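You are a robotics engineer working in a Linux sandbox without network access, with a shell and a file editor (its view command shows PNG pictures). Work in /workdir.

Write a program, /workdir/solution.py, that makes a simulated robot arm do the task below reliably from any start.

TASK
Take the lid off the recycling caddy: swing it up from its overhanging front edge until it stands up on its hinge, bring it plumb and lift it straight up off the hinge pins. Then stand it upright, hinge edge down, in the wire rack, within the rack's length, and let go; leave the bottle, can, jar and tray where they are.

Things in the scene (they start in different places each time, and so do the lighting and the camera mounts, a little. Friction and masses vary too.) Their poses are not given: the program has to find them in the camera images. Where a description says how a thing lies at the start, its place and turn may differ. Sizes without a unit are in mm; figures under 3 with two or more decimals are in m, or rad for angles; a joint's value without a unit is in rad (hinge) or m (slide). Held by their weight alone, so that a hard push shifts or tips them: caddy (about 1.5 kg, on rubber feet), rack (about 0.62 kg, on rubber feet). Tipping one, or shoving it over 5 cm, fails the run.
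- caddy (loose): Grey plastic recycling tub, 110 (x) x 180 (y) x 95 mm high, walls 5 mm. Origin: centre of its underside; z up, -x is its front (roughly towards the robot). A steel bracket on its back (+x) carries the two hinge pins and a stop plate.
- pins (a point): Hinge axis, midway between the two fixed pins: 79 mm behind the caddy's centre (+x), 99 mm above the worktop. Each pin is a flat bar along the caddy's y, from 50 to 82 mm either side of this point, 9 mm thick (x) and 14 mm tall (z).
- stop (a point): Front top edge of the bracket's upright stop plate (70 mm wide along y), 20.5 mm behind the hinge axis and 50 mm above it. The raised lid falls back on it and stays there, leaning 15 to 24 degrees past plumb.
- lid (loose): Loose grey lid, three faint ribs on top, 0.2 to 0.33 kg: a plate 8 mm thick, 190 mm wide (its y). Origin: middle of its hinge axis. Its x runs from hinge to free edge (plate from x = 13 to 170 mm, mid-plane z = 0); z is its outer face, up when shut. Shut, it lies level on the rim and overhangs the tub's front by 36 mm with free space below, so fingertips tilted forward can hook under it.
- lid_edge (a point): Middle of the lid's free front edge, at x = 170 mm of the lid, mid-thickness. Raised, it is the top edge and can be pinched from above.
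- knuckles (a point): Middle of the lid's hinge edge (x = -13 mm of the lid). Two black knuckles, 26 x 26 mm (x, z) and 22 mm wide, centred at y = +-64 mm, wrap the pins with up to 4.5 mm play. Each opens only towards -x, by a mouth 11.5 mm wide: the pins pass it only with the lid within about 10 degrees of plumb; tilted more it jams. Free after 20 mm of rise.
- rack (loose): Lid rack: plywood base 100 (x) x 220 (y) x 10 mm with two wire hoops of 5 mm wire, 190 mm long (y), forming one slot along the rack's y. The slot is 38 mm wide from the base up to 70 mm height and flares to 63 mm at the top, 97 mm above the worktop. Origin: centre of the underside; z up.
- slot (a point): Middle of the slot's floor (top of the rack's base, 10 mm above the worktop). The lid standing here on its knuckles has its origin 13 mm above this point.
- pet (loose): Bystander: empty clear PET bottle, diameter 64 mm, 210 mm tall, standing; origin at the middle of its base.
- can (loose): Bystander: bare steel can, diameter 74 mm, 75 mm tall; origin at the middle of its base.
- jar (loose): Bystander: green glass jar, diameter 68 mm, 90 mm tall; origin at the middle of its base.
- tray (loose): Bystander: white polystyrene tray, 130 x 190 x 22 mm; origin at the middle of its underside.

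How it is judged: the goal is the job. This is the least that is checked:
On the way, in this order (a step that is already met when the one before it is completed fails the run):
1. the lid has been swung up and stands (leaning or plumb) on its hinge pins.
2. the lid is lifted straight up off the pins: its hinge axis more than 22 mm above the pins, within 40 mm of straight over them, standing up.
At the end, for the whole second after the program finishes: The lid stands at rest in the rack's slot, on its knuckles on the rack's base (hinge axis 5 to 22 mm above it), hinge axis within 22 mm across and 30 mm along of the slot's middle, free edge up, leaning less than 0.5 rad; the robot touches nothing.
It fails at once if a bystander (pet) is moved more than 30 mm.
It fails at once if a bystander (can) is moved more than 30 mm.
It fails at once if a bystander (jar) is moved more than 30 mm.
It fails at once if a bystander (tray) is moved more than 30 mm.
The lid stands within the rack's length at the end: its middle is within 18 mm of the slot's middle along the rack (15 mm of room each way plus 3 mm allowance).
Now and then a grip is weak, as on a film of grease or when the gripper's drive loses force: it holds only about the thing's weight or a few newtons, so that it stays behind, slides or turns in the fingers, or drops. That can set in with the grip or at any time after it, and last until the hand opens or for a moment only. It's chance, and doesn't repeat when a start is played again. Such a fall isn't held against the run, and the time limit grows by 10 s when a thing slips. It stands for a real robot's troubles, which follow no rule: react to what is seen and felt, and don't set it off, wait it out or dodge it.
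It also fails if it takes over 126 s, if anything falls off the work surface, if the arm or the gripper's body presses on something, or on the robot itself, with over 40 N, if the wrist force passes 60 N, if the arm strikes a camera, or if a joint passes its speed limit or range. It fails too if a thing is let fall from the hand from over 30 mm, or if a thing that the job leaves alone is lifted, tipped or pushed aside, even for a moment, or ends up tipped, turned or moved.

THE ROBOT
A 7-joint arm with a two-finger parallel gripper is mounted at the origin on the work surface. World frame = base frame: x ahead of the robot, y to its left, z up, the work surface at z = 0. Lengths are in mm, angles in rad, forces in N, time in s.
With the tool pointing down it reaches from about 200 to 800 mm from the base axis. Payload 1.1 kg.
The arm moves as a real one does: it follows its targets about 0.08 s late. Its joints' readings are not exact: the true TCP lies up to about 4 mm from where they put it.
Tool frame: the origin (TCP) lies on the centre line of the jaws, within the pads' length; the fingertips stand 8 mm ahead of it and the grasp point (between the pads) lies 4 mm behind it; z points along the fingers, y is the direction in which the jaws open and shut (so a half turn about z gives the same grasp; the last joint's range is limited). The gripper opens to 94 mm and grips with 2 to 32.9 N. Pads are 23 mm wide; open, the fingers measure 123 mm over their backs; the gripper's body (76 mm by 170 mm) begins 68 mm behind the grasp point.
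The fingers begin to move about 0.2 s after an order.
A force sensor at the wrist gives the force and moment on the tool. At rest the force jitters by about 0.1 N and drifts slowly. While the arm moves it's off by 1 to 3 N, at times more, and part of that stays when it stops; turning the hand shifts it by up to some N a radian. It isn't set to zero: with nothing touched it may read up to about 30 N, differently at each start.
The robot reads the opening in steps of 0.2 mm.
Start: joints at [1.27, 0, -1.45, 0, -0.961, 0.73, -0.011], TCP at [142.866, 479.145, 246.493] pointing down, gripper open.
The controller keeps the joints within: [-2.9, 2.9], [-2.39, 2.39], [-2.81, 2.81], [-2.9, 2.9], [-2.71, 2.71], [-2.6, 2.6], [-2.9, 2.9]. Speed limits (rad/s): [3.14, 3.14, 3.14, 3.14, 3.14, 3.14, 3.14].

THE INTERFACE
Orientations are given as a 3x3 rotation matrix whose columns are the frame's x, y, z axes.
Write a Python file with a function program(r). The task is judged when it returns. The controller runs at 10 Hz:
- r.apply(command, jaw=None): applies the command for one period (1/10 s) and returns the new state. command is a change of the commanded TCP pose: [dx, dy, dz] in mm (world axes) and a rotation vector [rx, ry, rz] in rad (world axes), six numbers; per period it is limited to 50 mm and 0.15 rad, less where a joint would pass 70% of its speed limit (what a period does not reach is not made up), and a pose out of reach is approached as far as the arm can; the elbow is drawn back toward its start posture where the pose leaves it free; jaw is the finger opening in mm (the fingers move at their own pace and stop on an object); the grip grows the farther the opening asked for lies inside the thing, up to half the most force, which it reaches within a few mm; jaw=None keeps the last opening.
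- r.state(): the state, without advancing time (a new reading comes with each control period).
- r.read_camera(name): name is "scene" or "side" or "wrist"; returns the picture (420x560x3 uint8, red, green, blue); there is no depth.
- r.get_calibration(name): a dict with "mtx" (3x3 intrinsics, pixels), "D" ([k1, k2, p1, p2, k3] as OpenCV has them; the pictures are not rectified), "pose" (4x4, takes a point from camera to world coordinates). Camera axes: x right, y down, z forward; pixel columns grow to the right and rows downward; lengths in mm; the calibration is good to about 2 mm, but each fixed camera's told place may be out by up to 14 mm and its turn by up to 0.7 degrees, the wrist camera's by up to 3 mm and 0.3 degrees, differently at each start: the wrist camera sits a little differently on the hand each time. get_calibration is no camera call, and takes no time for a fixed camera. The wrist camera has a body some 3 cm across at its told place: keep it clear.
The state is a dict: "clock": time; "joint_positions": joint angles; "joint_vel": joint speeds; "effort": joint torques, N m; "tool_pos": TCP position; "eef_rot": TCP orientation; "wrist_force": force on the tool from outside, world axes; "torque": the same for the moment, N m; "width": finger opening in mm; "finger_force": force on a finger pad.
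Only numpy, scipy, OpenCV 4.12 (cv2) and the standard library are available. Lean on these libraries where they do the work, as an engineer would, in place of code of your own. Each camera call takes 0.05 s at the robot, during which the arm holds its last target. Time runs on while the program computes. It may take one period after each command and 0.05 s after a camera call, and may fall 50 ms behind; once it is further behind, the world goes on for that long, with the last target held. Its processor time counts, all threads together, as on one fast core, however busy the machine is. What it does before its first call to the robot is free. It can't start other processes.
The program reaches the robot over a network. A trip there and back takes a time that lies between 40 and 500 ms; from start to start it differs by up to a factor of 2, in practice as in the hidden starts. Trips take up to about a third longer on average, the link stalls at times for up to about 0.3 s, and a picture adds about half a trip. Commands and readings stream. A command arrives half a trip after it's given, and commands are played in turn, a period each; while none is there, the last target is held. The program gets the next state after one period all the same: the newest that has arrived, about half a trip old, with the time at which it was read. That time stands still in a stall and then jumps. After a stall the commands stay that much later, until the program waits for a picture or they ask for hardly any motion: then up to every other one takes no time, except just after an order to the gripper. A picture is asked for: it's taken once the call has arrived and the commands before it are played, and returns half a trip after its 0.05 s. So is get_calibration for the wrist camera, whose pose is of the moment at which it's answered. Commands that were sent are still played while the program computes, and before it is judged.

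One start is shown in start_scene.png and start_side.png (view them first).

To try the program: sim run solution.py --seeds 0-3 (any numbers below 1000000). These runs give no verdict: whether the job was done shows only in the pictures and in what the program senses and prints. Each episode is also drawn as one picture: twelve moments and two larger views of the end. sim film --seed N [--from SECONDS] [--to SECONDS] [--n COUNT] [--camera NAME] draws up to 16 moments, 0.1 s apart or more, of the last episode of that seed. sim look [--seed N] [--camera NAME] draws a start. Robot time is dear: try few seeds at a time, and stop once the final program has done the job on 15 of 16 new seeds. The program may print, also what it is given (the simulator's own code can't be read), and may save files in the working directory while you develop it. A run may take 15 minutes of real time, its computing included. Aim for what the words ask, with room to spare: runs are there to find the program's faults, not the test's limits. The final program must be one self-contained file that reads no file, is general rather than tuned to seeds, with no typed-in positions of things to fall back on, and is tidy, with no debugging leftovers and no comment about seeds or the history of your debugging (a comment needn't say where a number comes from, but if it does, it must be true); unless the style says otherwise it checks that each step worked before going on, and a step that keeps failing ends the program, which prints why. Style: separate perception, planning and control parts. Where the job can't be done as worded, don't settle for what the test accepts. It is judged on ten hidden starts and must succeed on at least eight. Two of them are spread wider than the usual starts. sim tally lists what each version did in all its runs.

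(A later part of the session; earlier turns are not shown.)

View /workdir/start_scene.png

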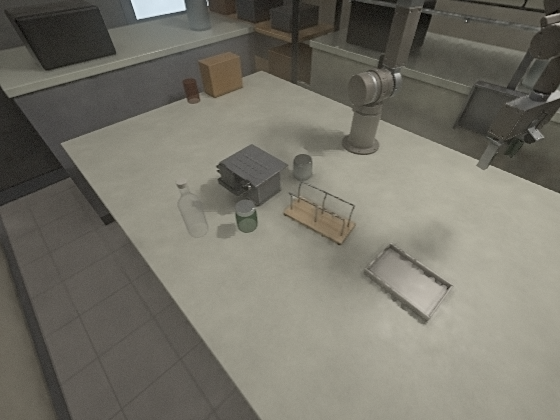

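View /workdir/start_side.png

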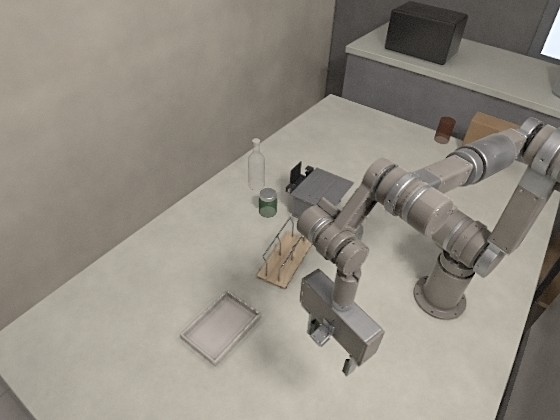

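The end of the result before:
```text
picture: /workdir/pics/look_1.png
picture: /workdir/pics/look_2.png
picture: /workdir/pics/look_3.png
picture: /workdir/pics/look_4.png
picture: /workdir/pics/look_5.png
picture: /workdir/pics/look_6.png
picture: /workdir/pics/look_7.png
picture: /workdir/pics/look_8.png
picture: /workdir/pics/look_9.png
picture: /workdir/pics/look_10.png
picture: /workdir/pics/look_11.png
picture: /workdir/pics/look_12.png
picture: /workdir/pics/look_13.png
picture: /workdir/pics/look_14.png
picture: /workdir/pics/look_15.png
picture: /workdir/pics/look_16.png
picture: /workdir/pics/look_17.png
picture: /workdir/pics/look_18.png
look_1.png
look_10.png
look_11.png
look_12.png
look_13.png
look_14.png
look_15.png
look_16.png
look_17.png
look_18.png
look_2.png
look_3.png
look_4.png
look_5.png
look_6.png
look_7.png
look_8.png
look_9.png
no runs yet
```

```bash
cd /workdir; mkdir -p dev; python3 -c "
import cv2,numpy as np
for k in range(2):
  rows=[np.hstack([cv2.imread(f'pics/look_{3*s+c+1}.png') for c in range(3)]) for s in range(3*k,3*k+3)]
  cv2.imwrite(f'dev/m{k}.png',np.vstack(rows))
"
```

View /workdir/dev/m0.png

View /workdir/dev/m1.png

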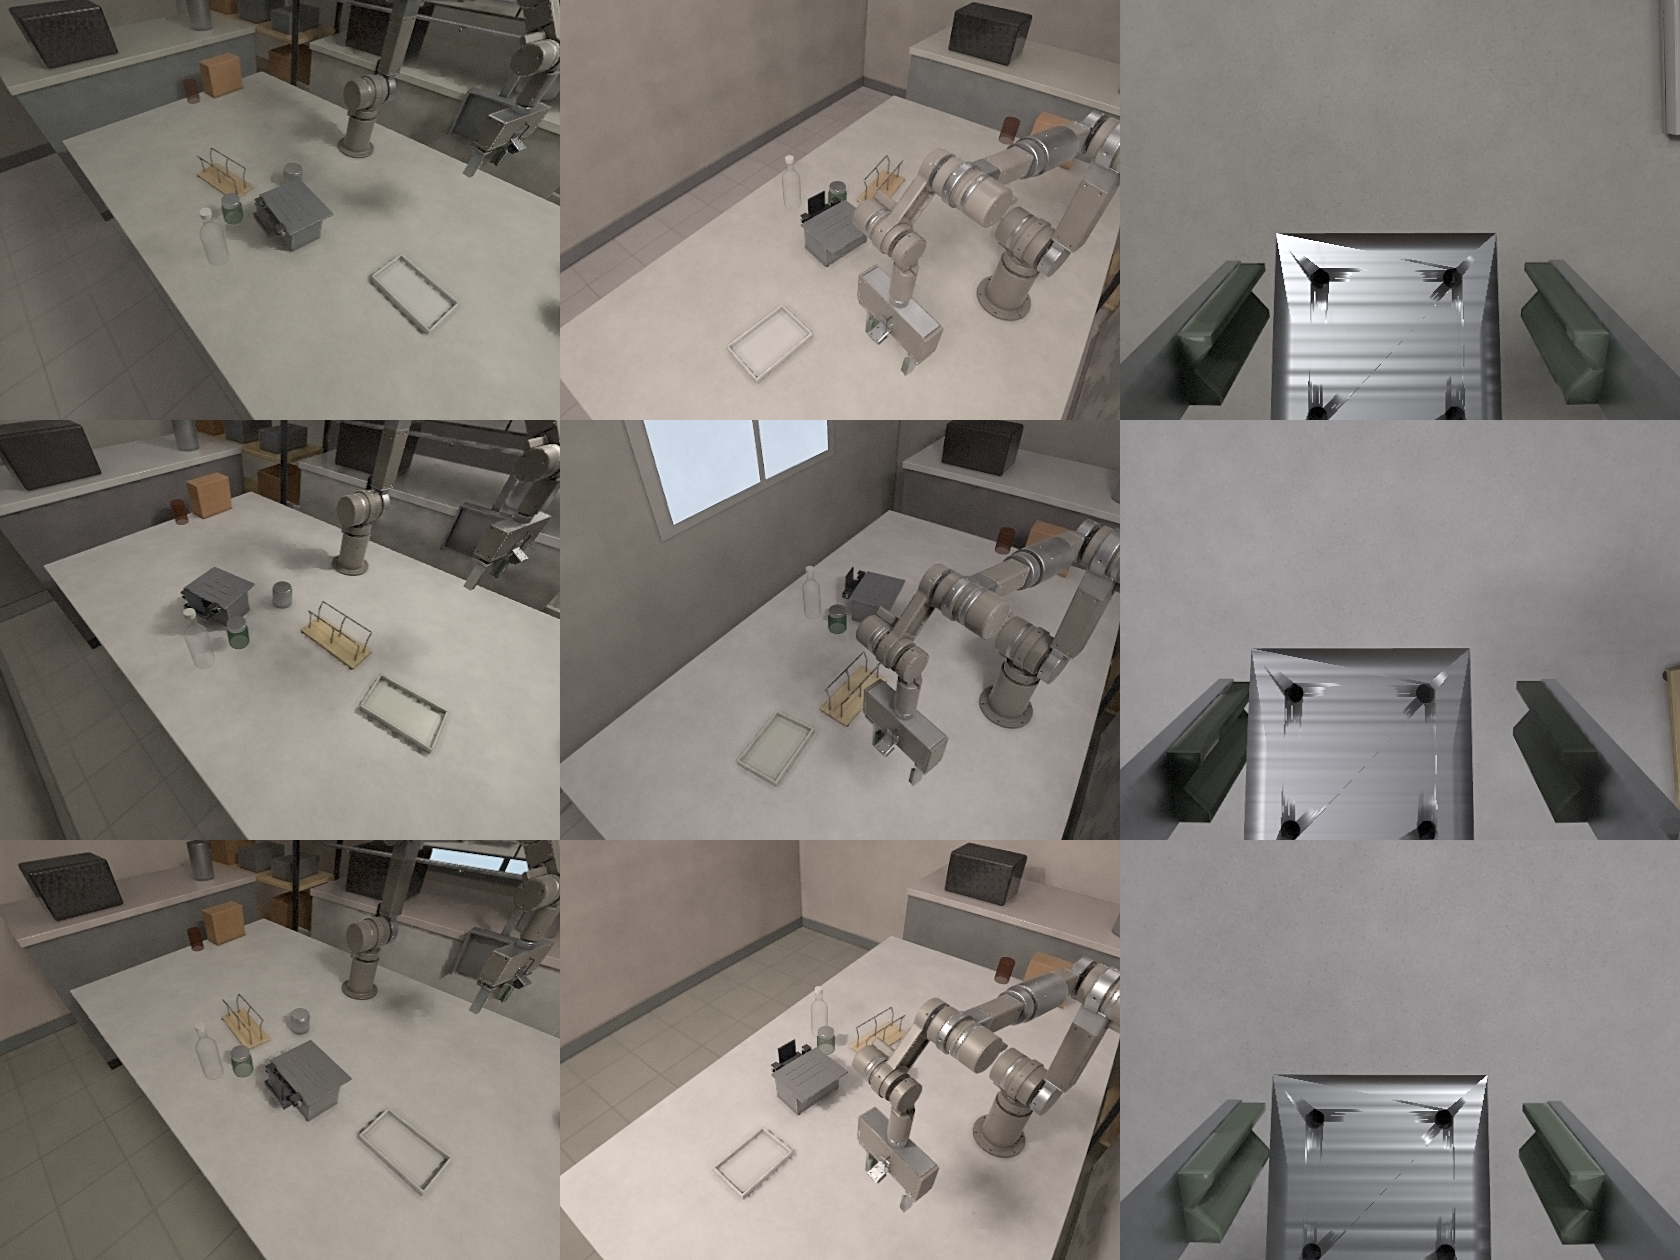

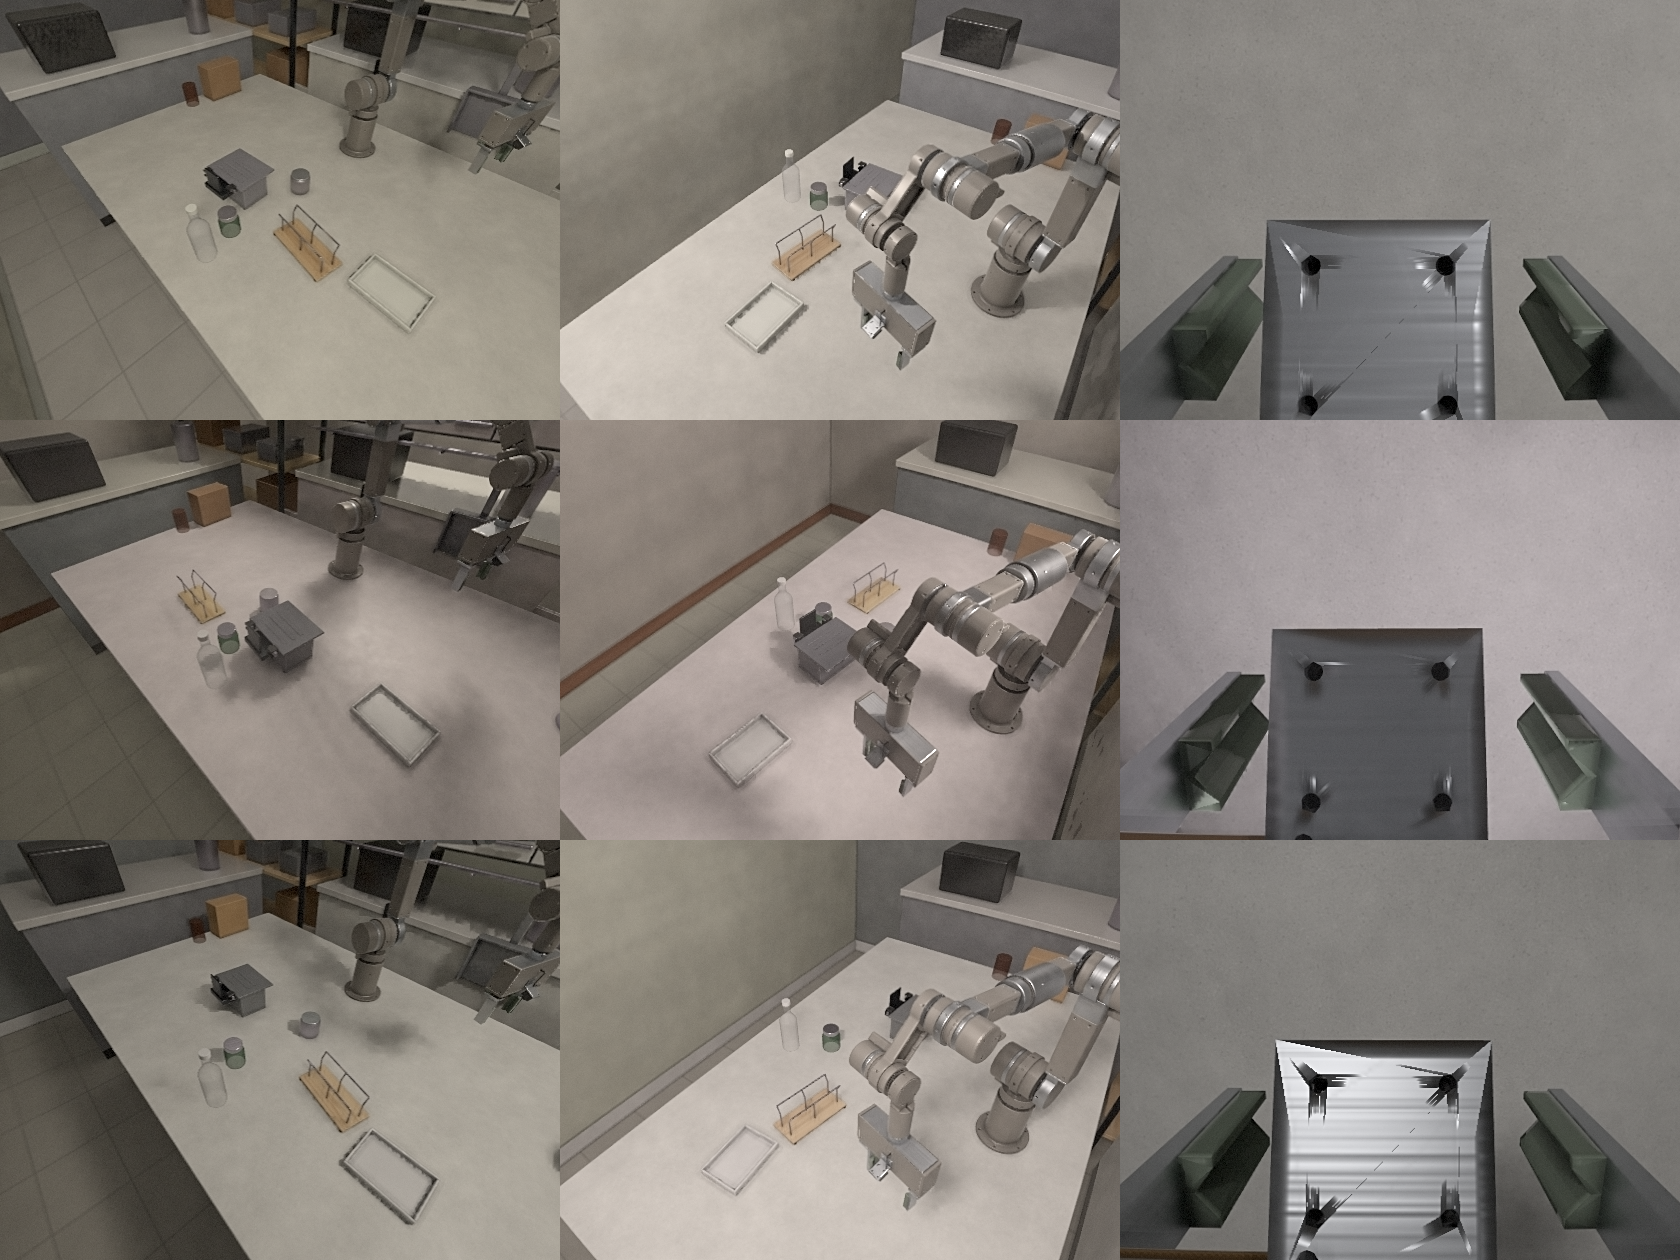

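```bash
cd /workdir; cat > dev/ex1.py <<'E'
import numpy as np, cv2, pickle, time
from scipy.spatial.transform import Rotation as Rot
np.set_printoptions(precision=3,suppress=True,linewidth=150)
def program(r):
    s=r.state(); print(s)
    D={'log':[], 'im':[]}
    for n in ('scene','side','wrist'):
        c=r.get_calibration(n); print(n,c)
        D['im'].append((n,r.read_camera(n),c,r.state())); print(r.state()['clock'])
    p=np.array(s['tool_pos'],float); R=np.array(s['eef_rot'])
    T=np.eye(4);T[:3,:3]=R;T[:3,3]=p
    print('cam in tool',np.linalg.inv(T)@c['pose'])
    def go(p1,R1,v=20,w=0.08):
        nonlocal p,R
        rv=Rot.from_matrix(R1@R.T).as_rotvec(); d=np.array(p1)-p
        n=int(max(np.linalg.norm(d)/v,np.linalg.norm(rv)/w))+1
        for i in range(n): D['log'].append(r.apply(np.r_[d/n,rv/n]))
        for i in range(8): D['log'].append(r.apply(np.zeros(6)))
        p=np.array(p1,float);R=R1
        s=r.state(); print(s['clock'],s['tool_pos']-p,Rot.from_matrix(s['eef_rot']@R.T).as_rotvec(),s['joint_positions'],s['wrist_force'])
    def snap(*ns):
        for n in ns:
            im=r.read_camera(n); D['im'].append((n,im,r.get_calibration(n),r.state()))
    R0=R.copy()
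    go([143,479,350],R0)
    for a in (0.5,0,-0.5):
        Rz=Rot.from_rotvec([0,0,a-1.28]).as_matrix()
        go([400*np.cos(a),400*np.sin(a),350],Rz@R0); snap('wrist','scene','side')
    pickle.dump(D,open('dev/ex1.pkl','wb'))
E
sim run dev/ex1.py --seeds 0
```

```text
seed 0: ran (18.52 s)
  peaks (forces smoothed over 0.04 s; joint_speed as a share of its limit): {'wrist_N': 1.36, 'joint_speed': 0.16}
  printed:
    {'clock': 0.0, 'joint_positions': array([ 1.27 ,  0.001, -1.452,  0.   , -0.961,  0.73 , -0.01 ]), 'joint_vel': array([-0.001, -0.   , -0.001, -0.   ,  0.   ,  0.001,  0.   ]), 'effort': array([ -0.046, -20.366,  15.808,  -0.435,   1.345,   0.002,   0.045]), 'tool_pos': array([142.707, 478.746, 245.673]), 'eef_rot': array([[-0.286, -0.958, -0.001],
           [-0.958,  0.286, -0.002],
           [ 0.002,  0.   , -1.   ]]), 'wrist_force': array([  3.656,   6.943, -11.625]), 'torque': array([ 0.295, -0.033,  0.07 ]), 'finger_force': 0.0, 'width': 94.068}
    scene {'mtx': array([[278.679,   0.   , 281.985],
           [  0.   , 278.679, 207.533],
           [  0.   ,   0.   ,   1.   ]]), 'D': array([0.003, 0.   , 0.   , 0.   , 0.   ]), 'pose': array([[ -0.728,   0.494,  -0.474, 956.259],
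           [  0.685,   0.539,  -0.49 , 537.302],
           [  0.014,  -0.682,  -0.731, 736.617],
           [  0.   ,   0.   ,   0.   ,   1.   ]])}
    0.4667
    side {'mtx': array([[400.829,   0.   , 272.348],
           [  0.   , 400.829, 209.577],
           [  0.   ,   0.   ,   1.   ]]), 'D': array([-0.08,  0.  ,  0.  ,  0.  ,  0.  ]), 'pose': array([[ -0.794,  -0.421,   0.439,  -6.682],
           [ -0.608,   0.53 ,  -0.591, 870.264],
           [  0.016,  -0.736,  -0.677, 973.452],
           [  0.   ,   0.   ,   0.   ,   1.   ]])}
    1.125
    wrist {'mtx': array([[451.173,   0.   , 280.349],
           [  0.   , 451.173, 206.596],
           [  0.   ,   0.   ,   1.   ]]), 'D': array([-0.059,  0.   ,  0.   ,  0.   ,  0.   ]), 'pose': array([[  0.959,  -0.275,  -0.075, 166.347],
           [ -0.285,  -0.925,  -0.252, 546.251],
           [  0.   ,   0.263,  -0.965, 390.477],
           [  0.   ,   0.   ,   0.   ,   1.   ]])}
    2.2
    cam in tool [[  -0.001    0.965    0.261  -71.18 ]
     [  -1.      -0.001   -0.      -3.348]
     [  -0.      -0.261    0.965 -144.935]
     [   0.       0.       0.       1.   ]]
    3.6 [-0.067  0.475  1.391] [ 0.003 -0.001  0.   ] [ 1.271  0.017 -1.217  0.    -0.998  0.908 -0.01 ] [  3.211   7.231 -11.903]
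    6.1917 [-1.421 -0.396  0.37 ] [-0.001  0.002 -0.   ] [ 0.488 -0.255 -1.446  0.    -1.12   0.834 -0.013] [  5.066   5.868 -11.85 ]
    10.4083 [0.737 0.264 0.612] [-0.    -0.003  0.   ] [-0.013 -0.253 -1.444  0.    -1.119  0.831 -0.014] [  5.503   5.086 -11.65 ]
    14.6167 [-0.005  1.461  1.693] [-0.001 -0.002  0.001] [-0.51  -0.256 -1.444  0.    -1.122  0.831 -0.012] [  5.297   3.72  -11.647]
seed 0 drawn, picture: /workdir/pics/film_1_0.png
1 run
```

```bash
cd /workdir; python3 -c "
import cv2,numpy as np,pickle
D=pickle.load(open('dev/ex1.pkl','rb'))
I=[x[1][...,::-1] for x in D['im'][3:]]
cv2.imwrite('dev/m.png',np.vstack([np.hstack(I[3*i:3*i+3]) for i in range(3)]))
for s in D['log'][:40]: print(s['clock'],s['tool_pos'].round(1),s['wrist_force'].round(2))
"
```

View /workdir/dev/m.png

View /workdir/pics/film_1_0.png

```text
2.3 [142.7 478.7 245.7] [  3.63   6.99 -11.68]
2.4 [142.7 478.7 245.7] [  3.69   7.08 -11.63]
2.5 [142.7 478.7 245.7] [  3.65   6.95 -11.51]
2.6 [142.7 478.7 245.7] [  3.67   7.01 -11.56]
2.7 [142.5 478.  247.8] [  3.53   7.29 -13.67]
2.8 [142.5 478.2 263.9] [  4.1    6.99 -12.57]
2.9 [142.8 479.1 282.8] [  3.98   6.71 -11.54]
3.0 [142.8 479.1 301.6] [  3.21   6.1  -11.64]
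3.1 [142.8 479.  321. ] [  4.01   7.56 -11.31]
3.2 [142.7 478.9 339.6] [  3.29   6.65 -11.72]
3.3 [143.1 479.9 353.6] [  3.62   7.07 -10.49]
3.4 [142.9 479.5 353.6] [  3.3    6.77 -11.61]
3.5 [142.9 479.4 352.2] [  3.45   7.32 -11.84]
3.6 [142.9 479.5 351.4] [  3.21   7.23 -11.9 ]
3.7 [142.9 479.5 351. ] [  3.35   7.13 -11.81]
3.8 [142.9 479.4 350.8] [  3.42   7.09 -11.83]
3.9 [142.9 479.4 350.8] [  3.43   6.95 -11.9 ]
4.0 [142.9 479.4 350.8] [  3.25   7.19 -11.86]
4.1 [145.  476.8 350.3] [  2.62   7.93 -11.58]
4.2 [155.6 462.  349. ] [  4.14   6.56 -11.34]
4.3 [167.5 445.4 349.8] [  4.04   6.75 -11.49]
4.4 [179.3 429.4 350.3] [  3.22   7.29 -11.71]
4.5 [190.9 413.4 350.4] [  4.01   6.94 -12.1 ]
4.5917 [201.6 398.8 350.4] [  4.33   6.9  -12.28]
4.7 [214.2 381.6 350.5] [  3.88   6.25 -11.42]
4.8 [225.8 365.6 350.5] [  3.9    6.58 -12.17]
4.9 [237.4 349.7 350.6] [  4.65   6.38 -11.46]
5.0 [249.  333.8 350.6] [  4.84   6.3  -11.72]
5.1 [260.6 317.9 350.7] [  3.61   6.83 -12.46]
5.2 [272.2 302.  350.7] [  4.62   5.83 -12.35]
5.3 [283.9 286.  350.7] [  5.2    6.3  -12.16]
5.4 [295.5 270.1 350.7] [  4.19   6.98 -12.65]
5.5 [307.1 254.2 350.7] [  4.17   5.96 -11.69]
5.6 [318.8 238.2 350.7] [  4.61   6.57 -11.33]
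5.7 [330.2 222.2 350.7] [  5.02   6.05 -11.36]
5.8 [340.7 205.6 350.7] [  5.37   6.13 -11.52]
5.9 [348.3 192.6 350.7] [  5.63   4.37 -11.29]
6.0 [349.1 191.1 350.7] [  5.17   6.16 -11.65]
6.1 [349.1 191.1 350.7] [  4.93   6.05 -11.65]
6.1917 [349.6 191.4 350.4] [  5.07   5.87 -11.85]
```

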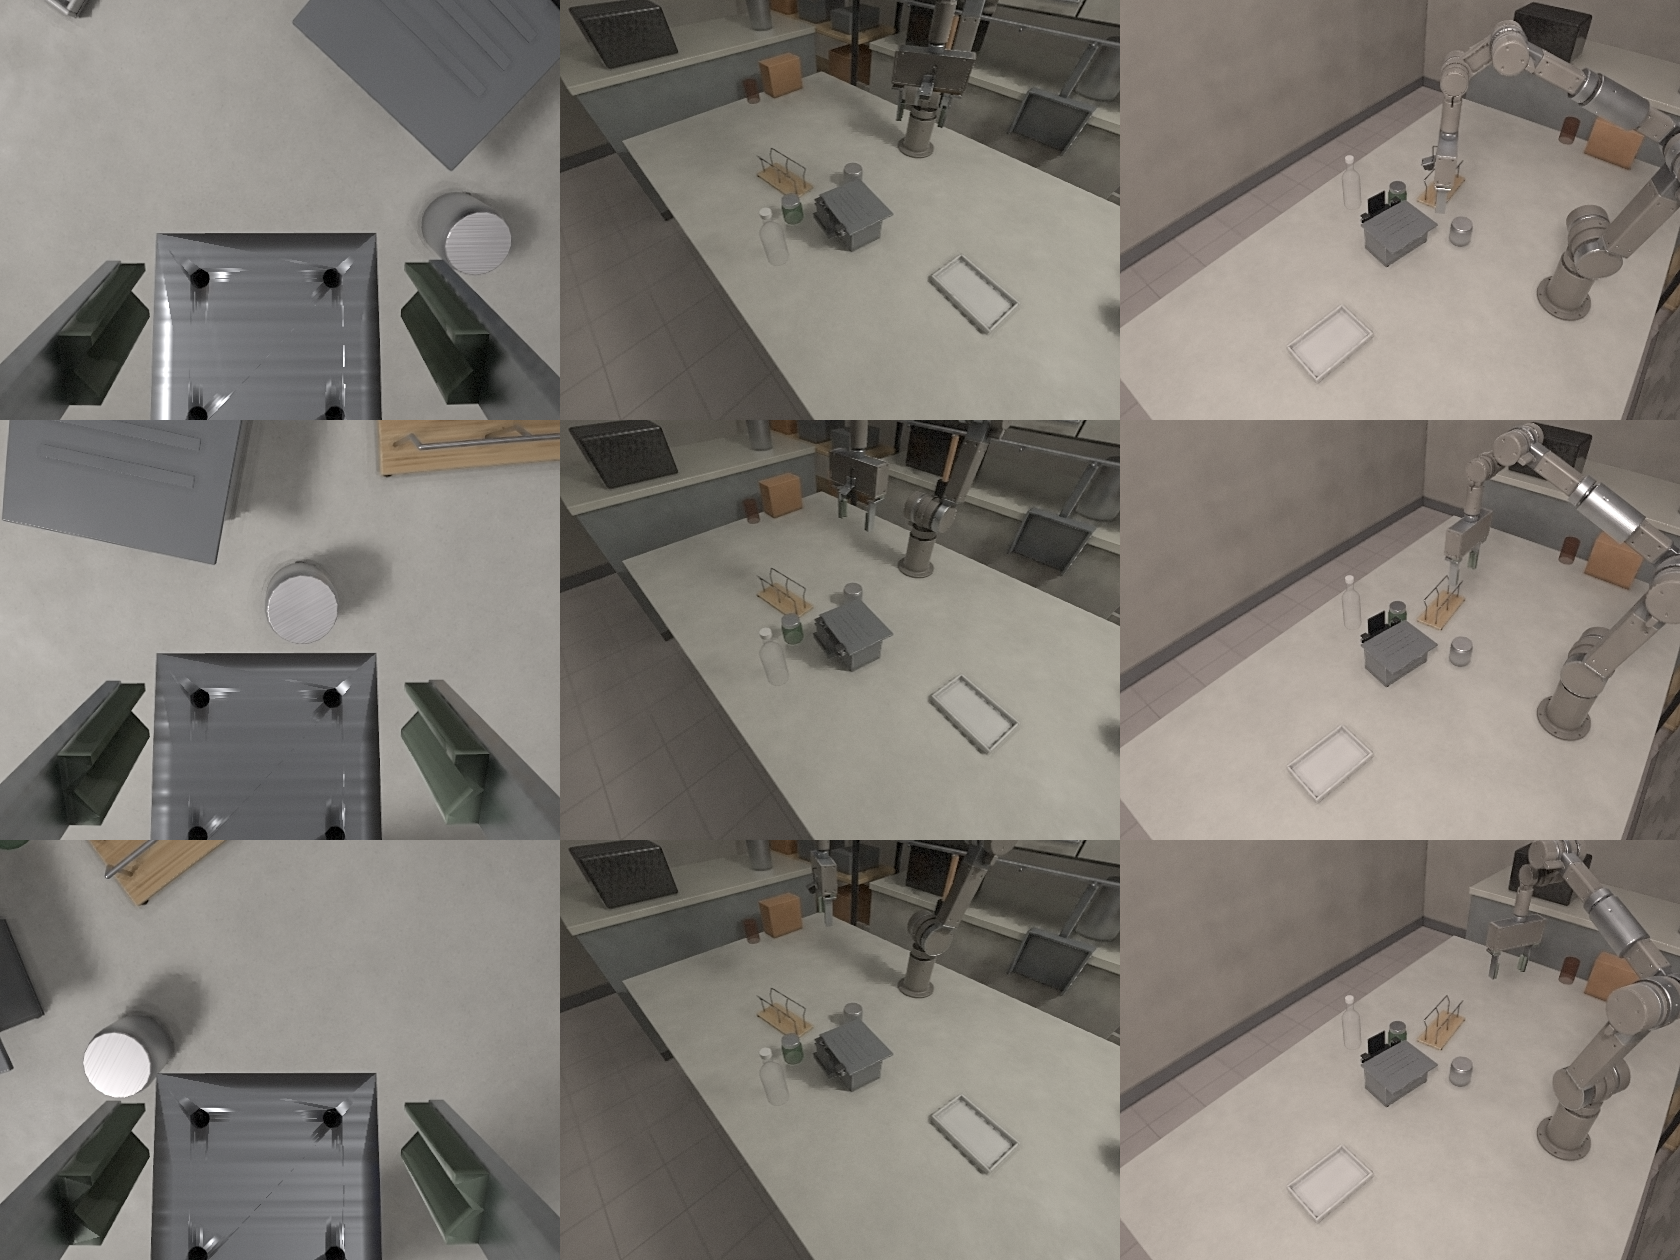

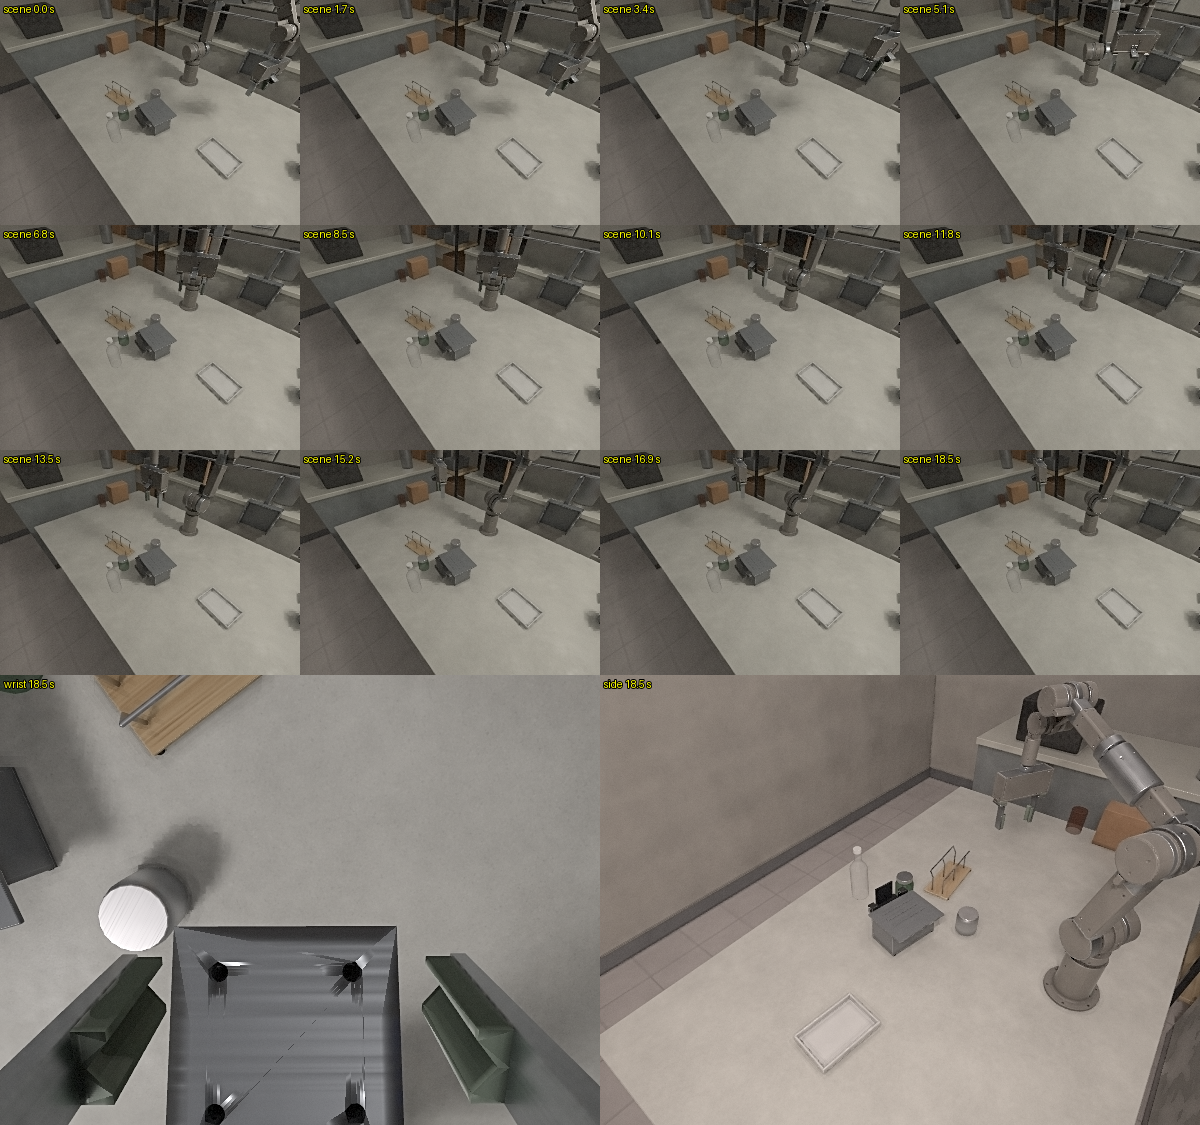

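```bash
cd /workdir; mkdir -p dev/looks; for s in $(seq 0 29); do f=$(sim look --seed $s --camera scene | awk '{print $2}'); cp $f dev/looks/s$s.png; done
python3 -c "
import cv2,numpy as np
I=[cv2.imread(f'dev/looks/s{s}.png')[100:350,120:480] for s in range(30)]
cv2.imwrite('dev/m.png',np.vstack([np.hstack(I[5*i:5*i+5]) for i in range(6)]))
"
cat > dev/fk.py <<'E'
import pickle,numpy as np
from scipy.optimize import least_squares
np.set_printoptions(precision=3,suppress=True,linewidth=150)
D=pickle.load(open('dev/ex1.pkl','rb'))
for n,im,c,s in D['im']:
    if n=='wrist':
        T=np.eye(4);T[:3,:3]=s['eef_rot'];T[:3,3]=s['tool_pos'];print((np.linalg.inv(T)@c['pose'])[:3].ravel())
Q=np.array([s['joint_positions'] for s in D['log']]);P=np.array([s['tool_pos'] for s in D['log']])
def fk(x):
    a=np.cumsum([Q[:,1],Q[:,2],Q[:,4],-Q[:,5]],0)
    r=-(x[1:5,None]*np.sin(a)).sum(0); z=x[0]+(x[1:5,None]*np.cos(a)).sum(0)
    return np.r_[r-np.hypot(P[:,0],P[:,1]),z-P[:,2]]
o=least_squares(fk,np.ones(5)*200);print(o.x,np.abs(o.fun).max())
E
python3 dev/fk.py
```

View /workdir/dev/m.png

```text
[  -0.001    0.965    0.261  -71.183   -1.      -0.001   -0.      -3.349   -0.      -0.261    0.965 -144.94 ]
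[  -0.001    0.965    0.261  -71.181   -1.      -0.001   -0.      -3.35    -0.      -0.261    0.965 -144.942]
[  -0.001    0.965    0.261  -71.182   -1.      -0.001   -0.      -3.348   -0.      -0.261    0.965 -144.935]
[  -0.001    0.965    0.261  -71.182   -1.      -0.001   -0.      -3.349   -0.      -0.261    0.965 -144.939]
[-2260.474  5573.417   573.525   -72.331  3185.479] 45.88798928886223
```

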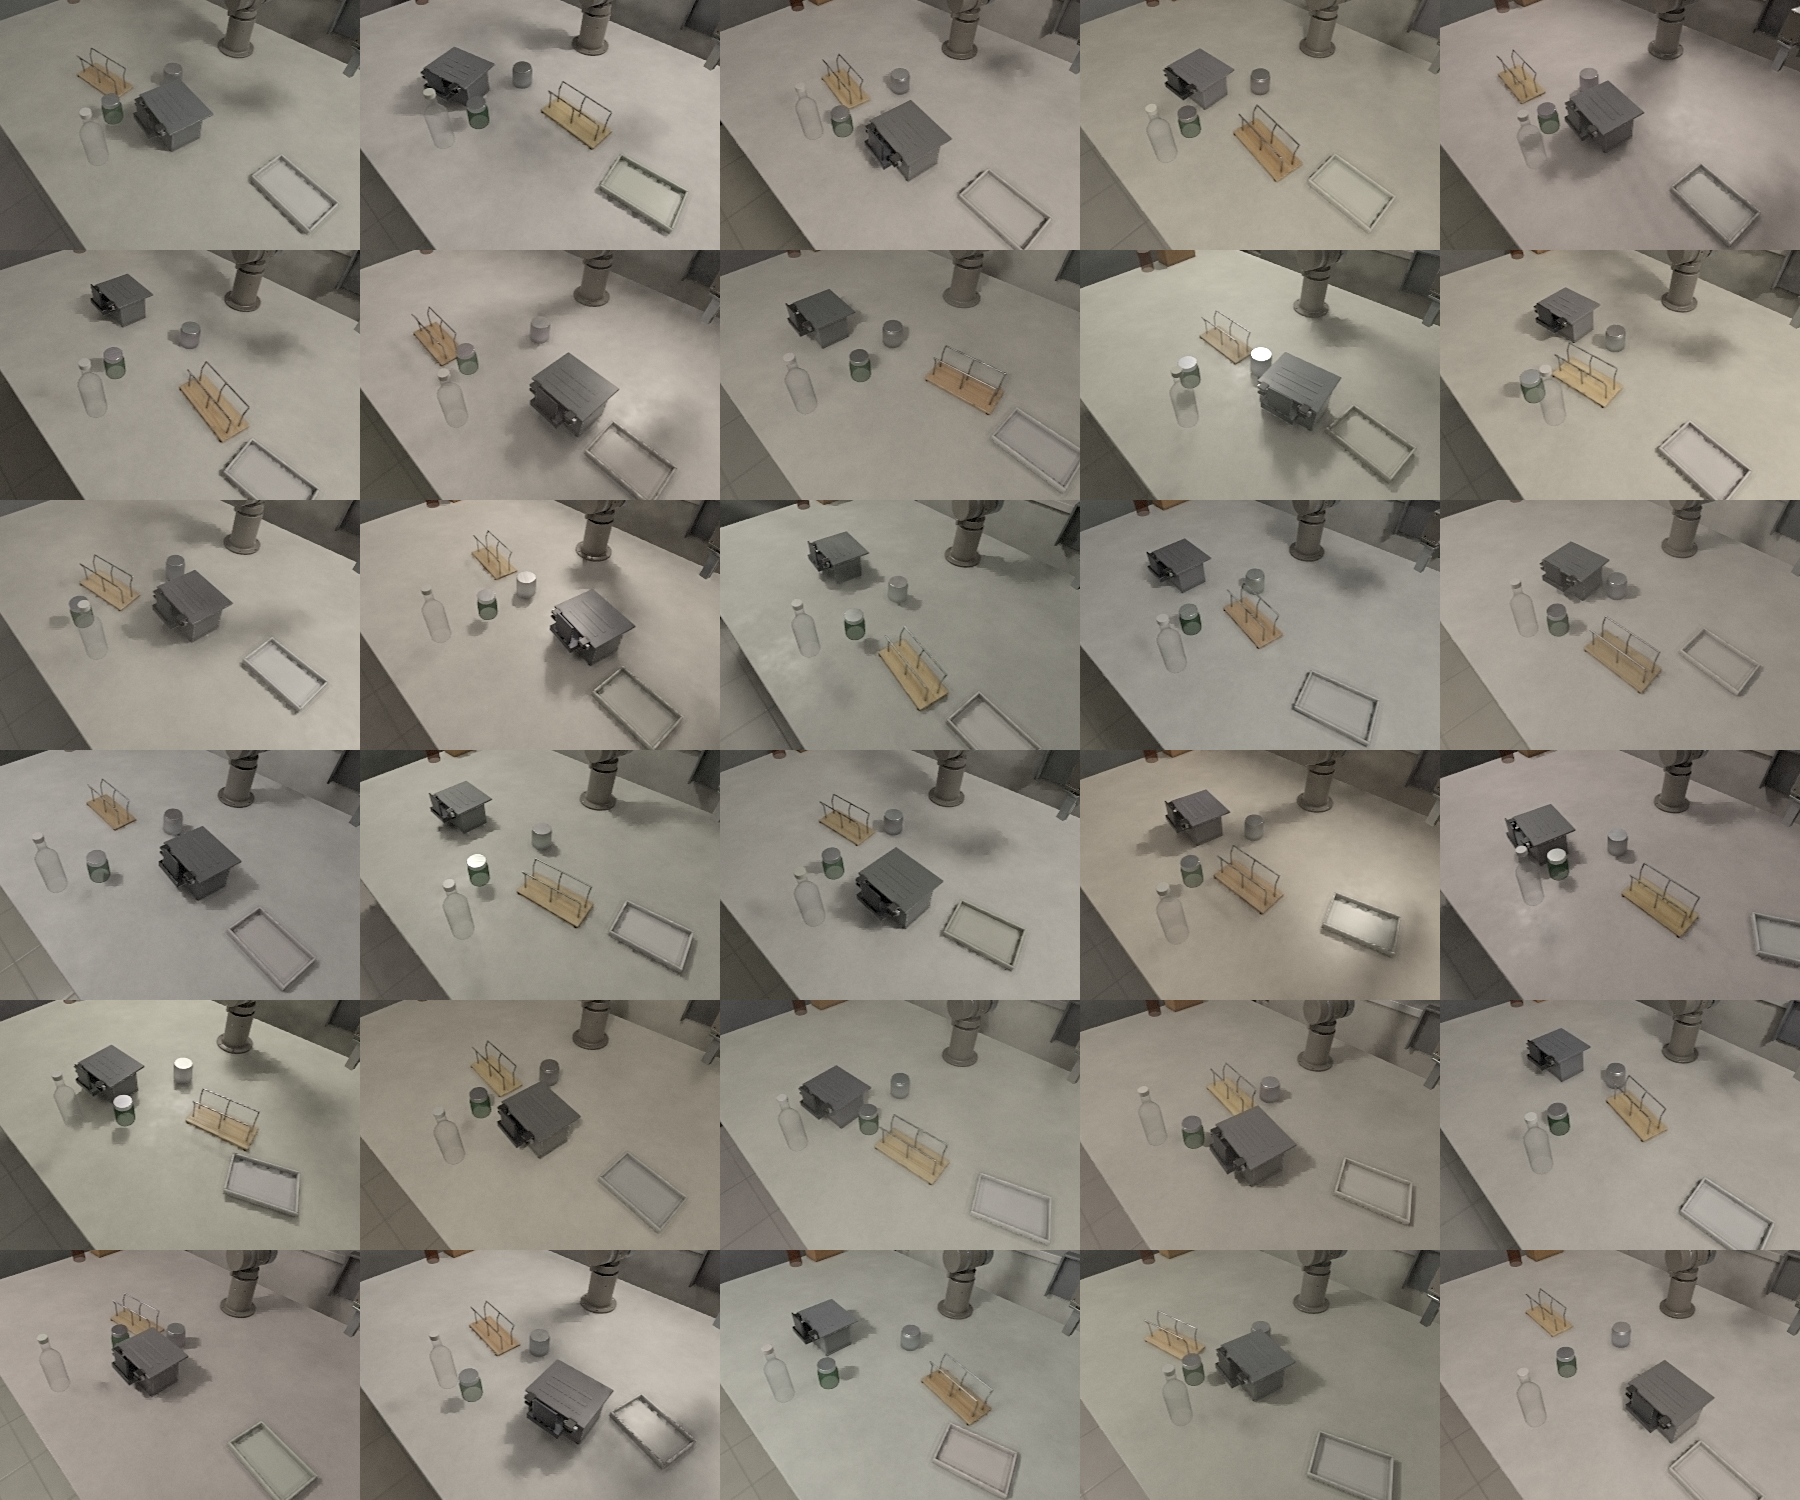

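```bash
cd /workdir; sed -i 's/np.cumsum(\[Q\[:,1\]/np.cumsum([-Q[:,1]/' dev/fk.py; python3 dev/fk.py
cat > dev/coarse.py <<'E'
import numpy as np, cv2, pickle,time
def project(P,cal):
    T=cal['pose']; q=(np.asarray(P,float)-T[:3,3])@T[:3,:3]
    x=q[...,:2]/q[...,2:]; r2=(x**2).sum(-1,keepdims=True); D=cal['D']
    x=x*(1+D[0]*r2+D[1]*r2**2)
    return x*[cal['mtx'][0,0],cal['mtx'][1,1]]+cal['mtx'][:2,2]
def top(im,cal,z,c=4):
    X,Y=np.meshgrid(np.arange(150,900,c),np.arange(-560,560,c),indexing='ij')
    uv=project(np.dstack([X,Y,X*0+z]),cal).astype(np.float32)
    return cv2.remap(im,uv[...,0],uv[...,1],cv2.INTER_LINEAR)
if __name__=='__main__':
    D=pickle.load(open('dev/ex1.pkl','rb')); cal=D['im'][0][2]
    I=[top(cv2.imread(f'dev/looks/s{s}.png'),cal,100,3) for s in range(20)]
    cv2.imwrite('dev/m.png',np.vstack([np.hstack(I[5*i:5*i+5]) for i in range(4)]))
E
python3 dev/coarse.py
```

View /workdir/dev/m.png

```text
[  -0.001    0.965    0.261  -71.183   -1.      -0.001   -0.      -3.349   -0.      -0.261    0.965 -144.94 ]
[  -0.001    0.965    0.261  -71.181   -1.      -0.001   -0.      -3.35    -0.      -0.261    0.965 -144.942]
[  -0.001    0.965    0.261  -71.182   -1.      -0.001   -0.      -3.348   -0.      -0.261    0.965 -144.935]
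[  -0.001    0.965    0.261  -71.182   -1.      -0.001   -0.      -3.349   -0.      -0.261    0.965 -144.939]
[252.779 324.971 421.013 122.824 290.059] 0.00395683665578872
```

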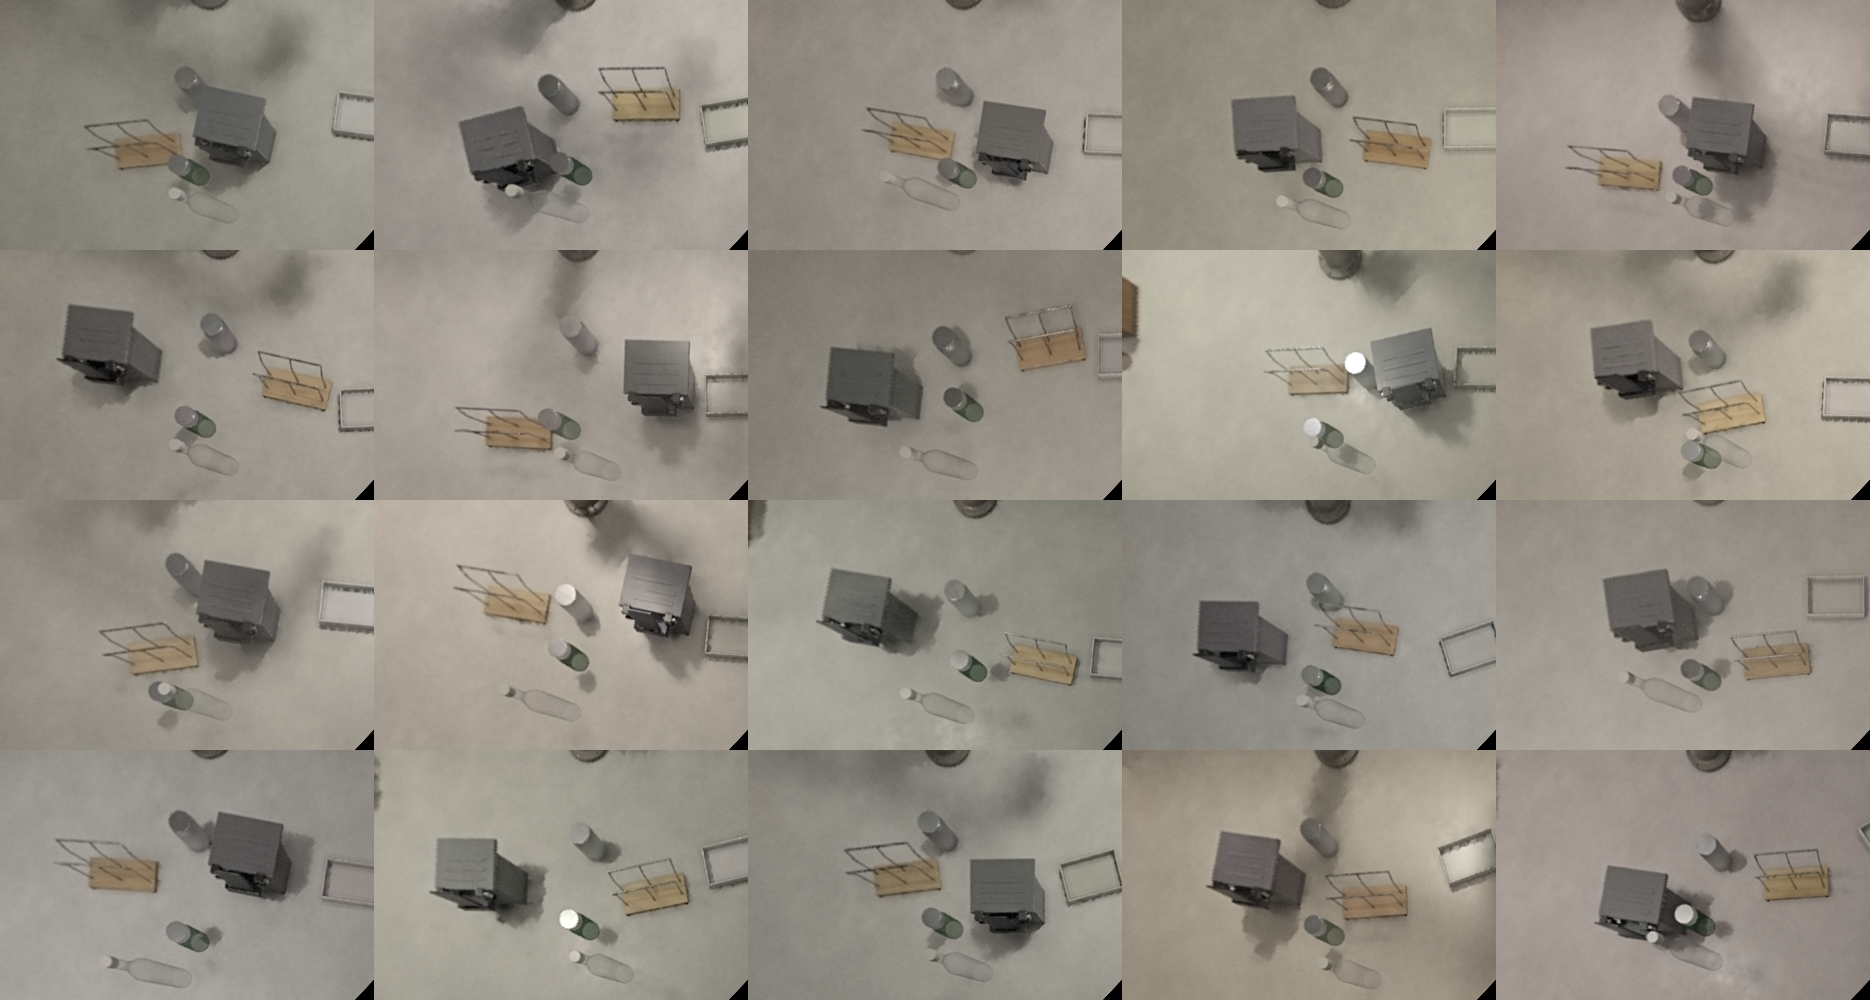

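```bash
cd /workdir; cat > dev/kin.py <<'E'
import numpy as np
from scipy.spatial.transform import Rotation as Rot
np.set_printoptions(precision=2,suppress=True,linewidth=170)
q0=np.array([1.27,0,-1.45,0,-0.961,0.73,-0.011])
AX=np.array([[0,0,1],[0,1,0],[0,-1,0],[0,0,1],[0,-1,0],[0,1,0],[0,0,1.]])
L=[252.78,324.97,0,421.01,122.82,0,290.06]
def fk(q):
    R=np.eye(3);p=np.zeros(3);P=[];A=[]
    for i in range(7):
        P.append(p);A.append(R@AX[i]);R=R@Rot.from_rotvec(AX[i]*q[i]).as_matrix();p=p+R[:,2]*L[i]
    return p,R,np.array(P),np.array(A)
def track(q,p1,R1,n=60):
    p,R,_,_=fk(q);rv=Rot.from_matrix(R1@R.T).as_rotvec()
    for k in list(np.linspace(0,1,n))+[1]*20:
        pt=p+(p1-p)*k;Rt=Rot.from_rotvec(rv*k).as_matrix()@R
        for it in range(3):
            pc,Rc,P,A=fk(q);J=np.vstack([np.cross(A,pc-P).T/1000,A.T])
            e=np.r_[(pt-pc)/1000,Rot.from_matrix(Rt@Rc.T).as_rotvec()]
            Ji=J.T@np.linalg.inv(J@J.T+1e-5*np.eye(6));q=q+Ji@e+0.1*(np.eye(7)-Ji@J)@(q0-q)
    return q
def Rt(yaw,tilt): return Rot.from_euler('ZY',[yaw,np.pi-tilt]).as_matrix()
if __name__=='__main__':
    print(fk(q0)[:2]); q1=track(q0,np.array([400,0,350.]),Rt(0,0));print(q1)
    for (x,y,yaw) in [(390,80,0),(430,100,0),(430,100,-.3),(430,300,-.3),(430,300,.3),(570,300,-.3)]:
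      for t in (35,45):
        p=np.array([x-100*np.cos(yaw),y-100*np.sin(yaw),76]);q=track(q1,p,Rt(yaw,np.radians(t)));P=fk(q)[2]
        print(x,y,yaw,t,q,'elbow',P[2].round(),'q5',P[4].round(),'q6',P[5].round())
E
python3 dev/kin.py; python3 -c "
import cv2,pickle
D=pickle.load(open('dev/ex1.pkl','rb'))
a=cv2.resize(D['im'][5][1][0:330,280:560,::-1],None,fx=3,fy=3,interpolation=cv2.INTER_CUBIC)
b=cv2.resize(D['im'][4][1][0:165,300:440,::-1],None,fx=6,fy=6,interpolation=cv2.INTER_CUBIC)
cv2.imwrite('dev/m.png',cv2.hconcat([a,b]))"
```

View /workdir/dev/m.png

```text
(array([148.16, 477.62, 246.95]), array([[-0.29, -0.96,  0.  ],
       [-0.96,  0.29,  0.  ],
       [-0.  , -0.  , -1.  ]]))
[ 0.   -0.25 -1.45 -0.   -1.12  0.83  0.  ]
390 80 0 35 [ 0.99 -1.28 -2.68 -0.51 -1.46 -0.06  0.99] elbow [-171. -260.  346.] q5 [ 57.  87. 416.] q6 [124.  80. 314.]
390 80 0 45 [ 1.57 -1.36 -2.82 -0.79 -1.82 -0.17  1.49] elbow [  -2. -317.  322.] q5 [  1. 101. 368.] q6 [ 85.  80. 281.]
430 100 0 35 [ 0.82 -1.08 -2.63 -0.47 -1.17  0.02  0.91] elbow [-196. -209.  407.] q5 [ 92.  98. 413.] q6 [164. 100. 314.]
430 100 0 45 [ 1.21 -1.29 -2.8  -0.74 -1.37 -0.01  1.27] elbow [-111. -292.  343.] q5 [ 38. 101. 368.] q6 [125. 100. 281.]
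430 100 -0.3 35 [ 1.03 -0.76 -2.52 -0.62 -0.95  0.32  1.49] elbow [-115. -191.  489.] q5 [ 98. 163. 407.] q6 [176. 179. 314.]
430 100 -0.3 45 [ 1.25 -0.8  -2.64 -0.81 -0.94  0.42  1.75] elbow [ -73. -221.  480.] q5 [ 54. 164. 367.] q6 [139. 190. 281.]
430 300 -0.3 35 [ 1.27 -0.07 -2.05 -0.65 -0.81  0.43  1.81] elbow [ -7. -22. 577.] q5 [109. 347. 412.] q6 [176. 379. 314.]
430 300 -0.3 45 [ 1.39 -0.01 -2.09 -0.82 -0.82  0.48  2.01] elbow [ -1.  -5. 578.] q5 [ 66. 358. 375.] q6 [139. 390. 281.]
430 300 0.3 35 [ 1.05 -0.65 -2.47 -0.52 -0.77  0.15  0.98] elbow [ -97. -170.  512.] q5 [106. 184. 407.] q6 [176. 221. 314.]
430 300 0.3 45 [ 1.2  -0.82 -2.67 -0.78 -0.66  0.25  1.27] elbow [ -86. -222.  474.] q5 [ 61. 156. 359.] q6 [139. 210. 281.]
570 300 -0.3 35 [ 0.98  0.14 -1.84 -0.67 -0.74  0.34  1.58] elbow [ 25.  38. 575.] q5 [240. 359. 409.] q6 [316. 379. 314.]
570 300 -0.3 45 [ 1.09  0.16 -1.91 -0.9  -0.74  0.36  1.83] elbow [ 24.  46. 574.] q5 [196. 372. 370.] q6 [279. 390. 281.]
```

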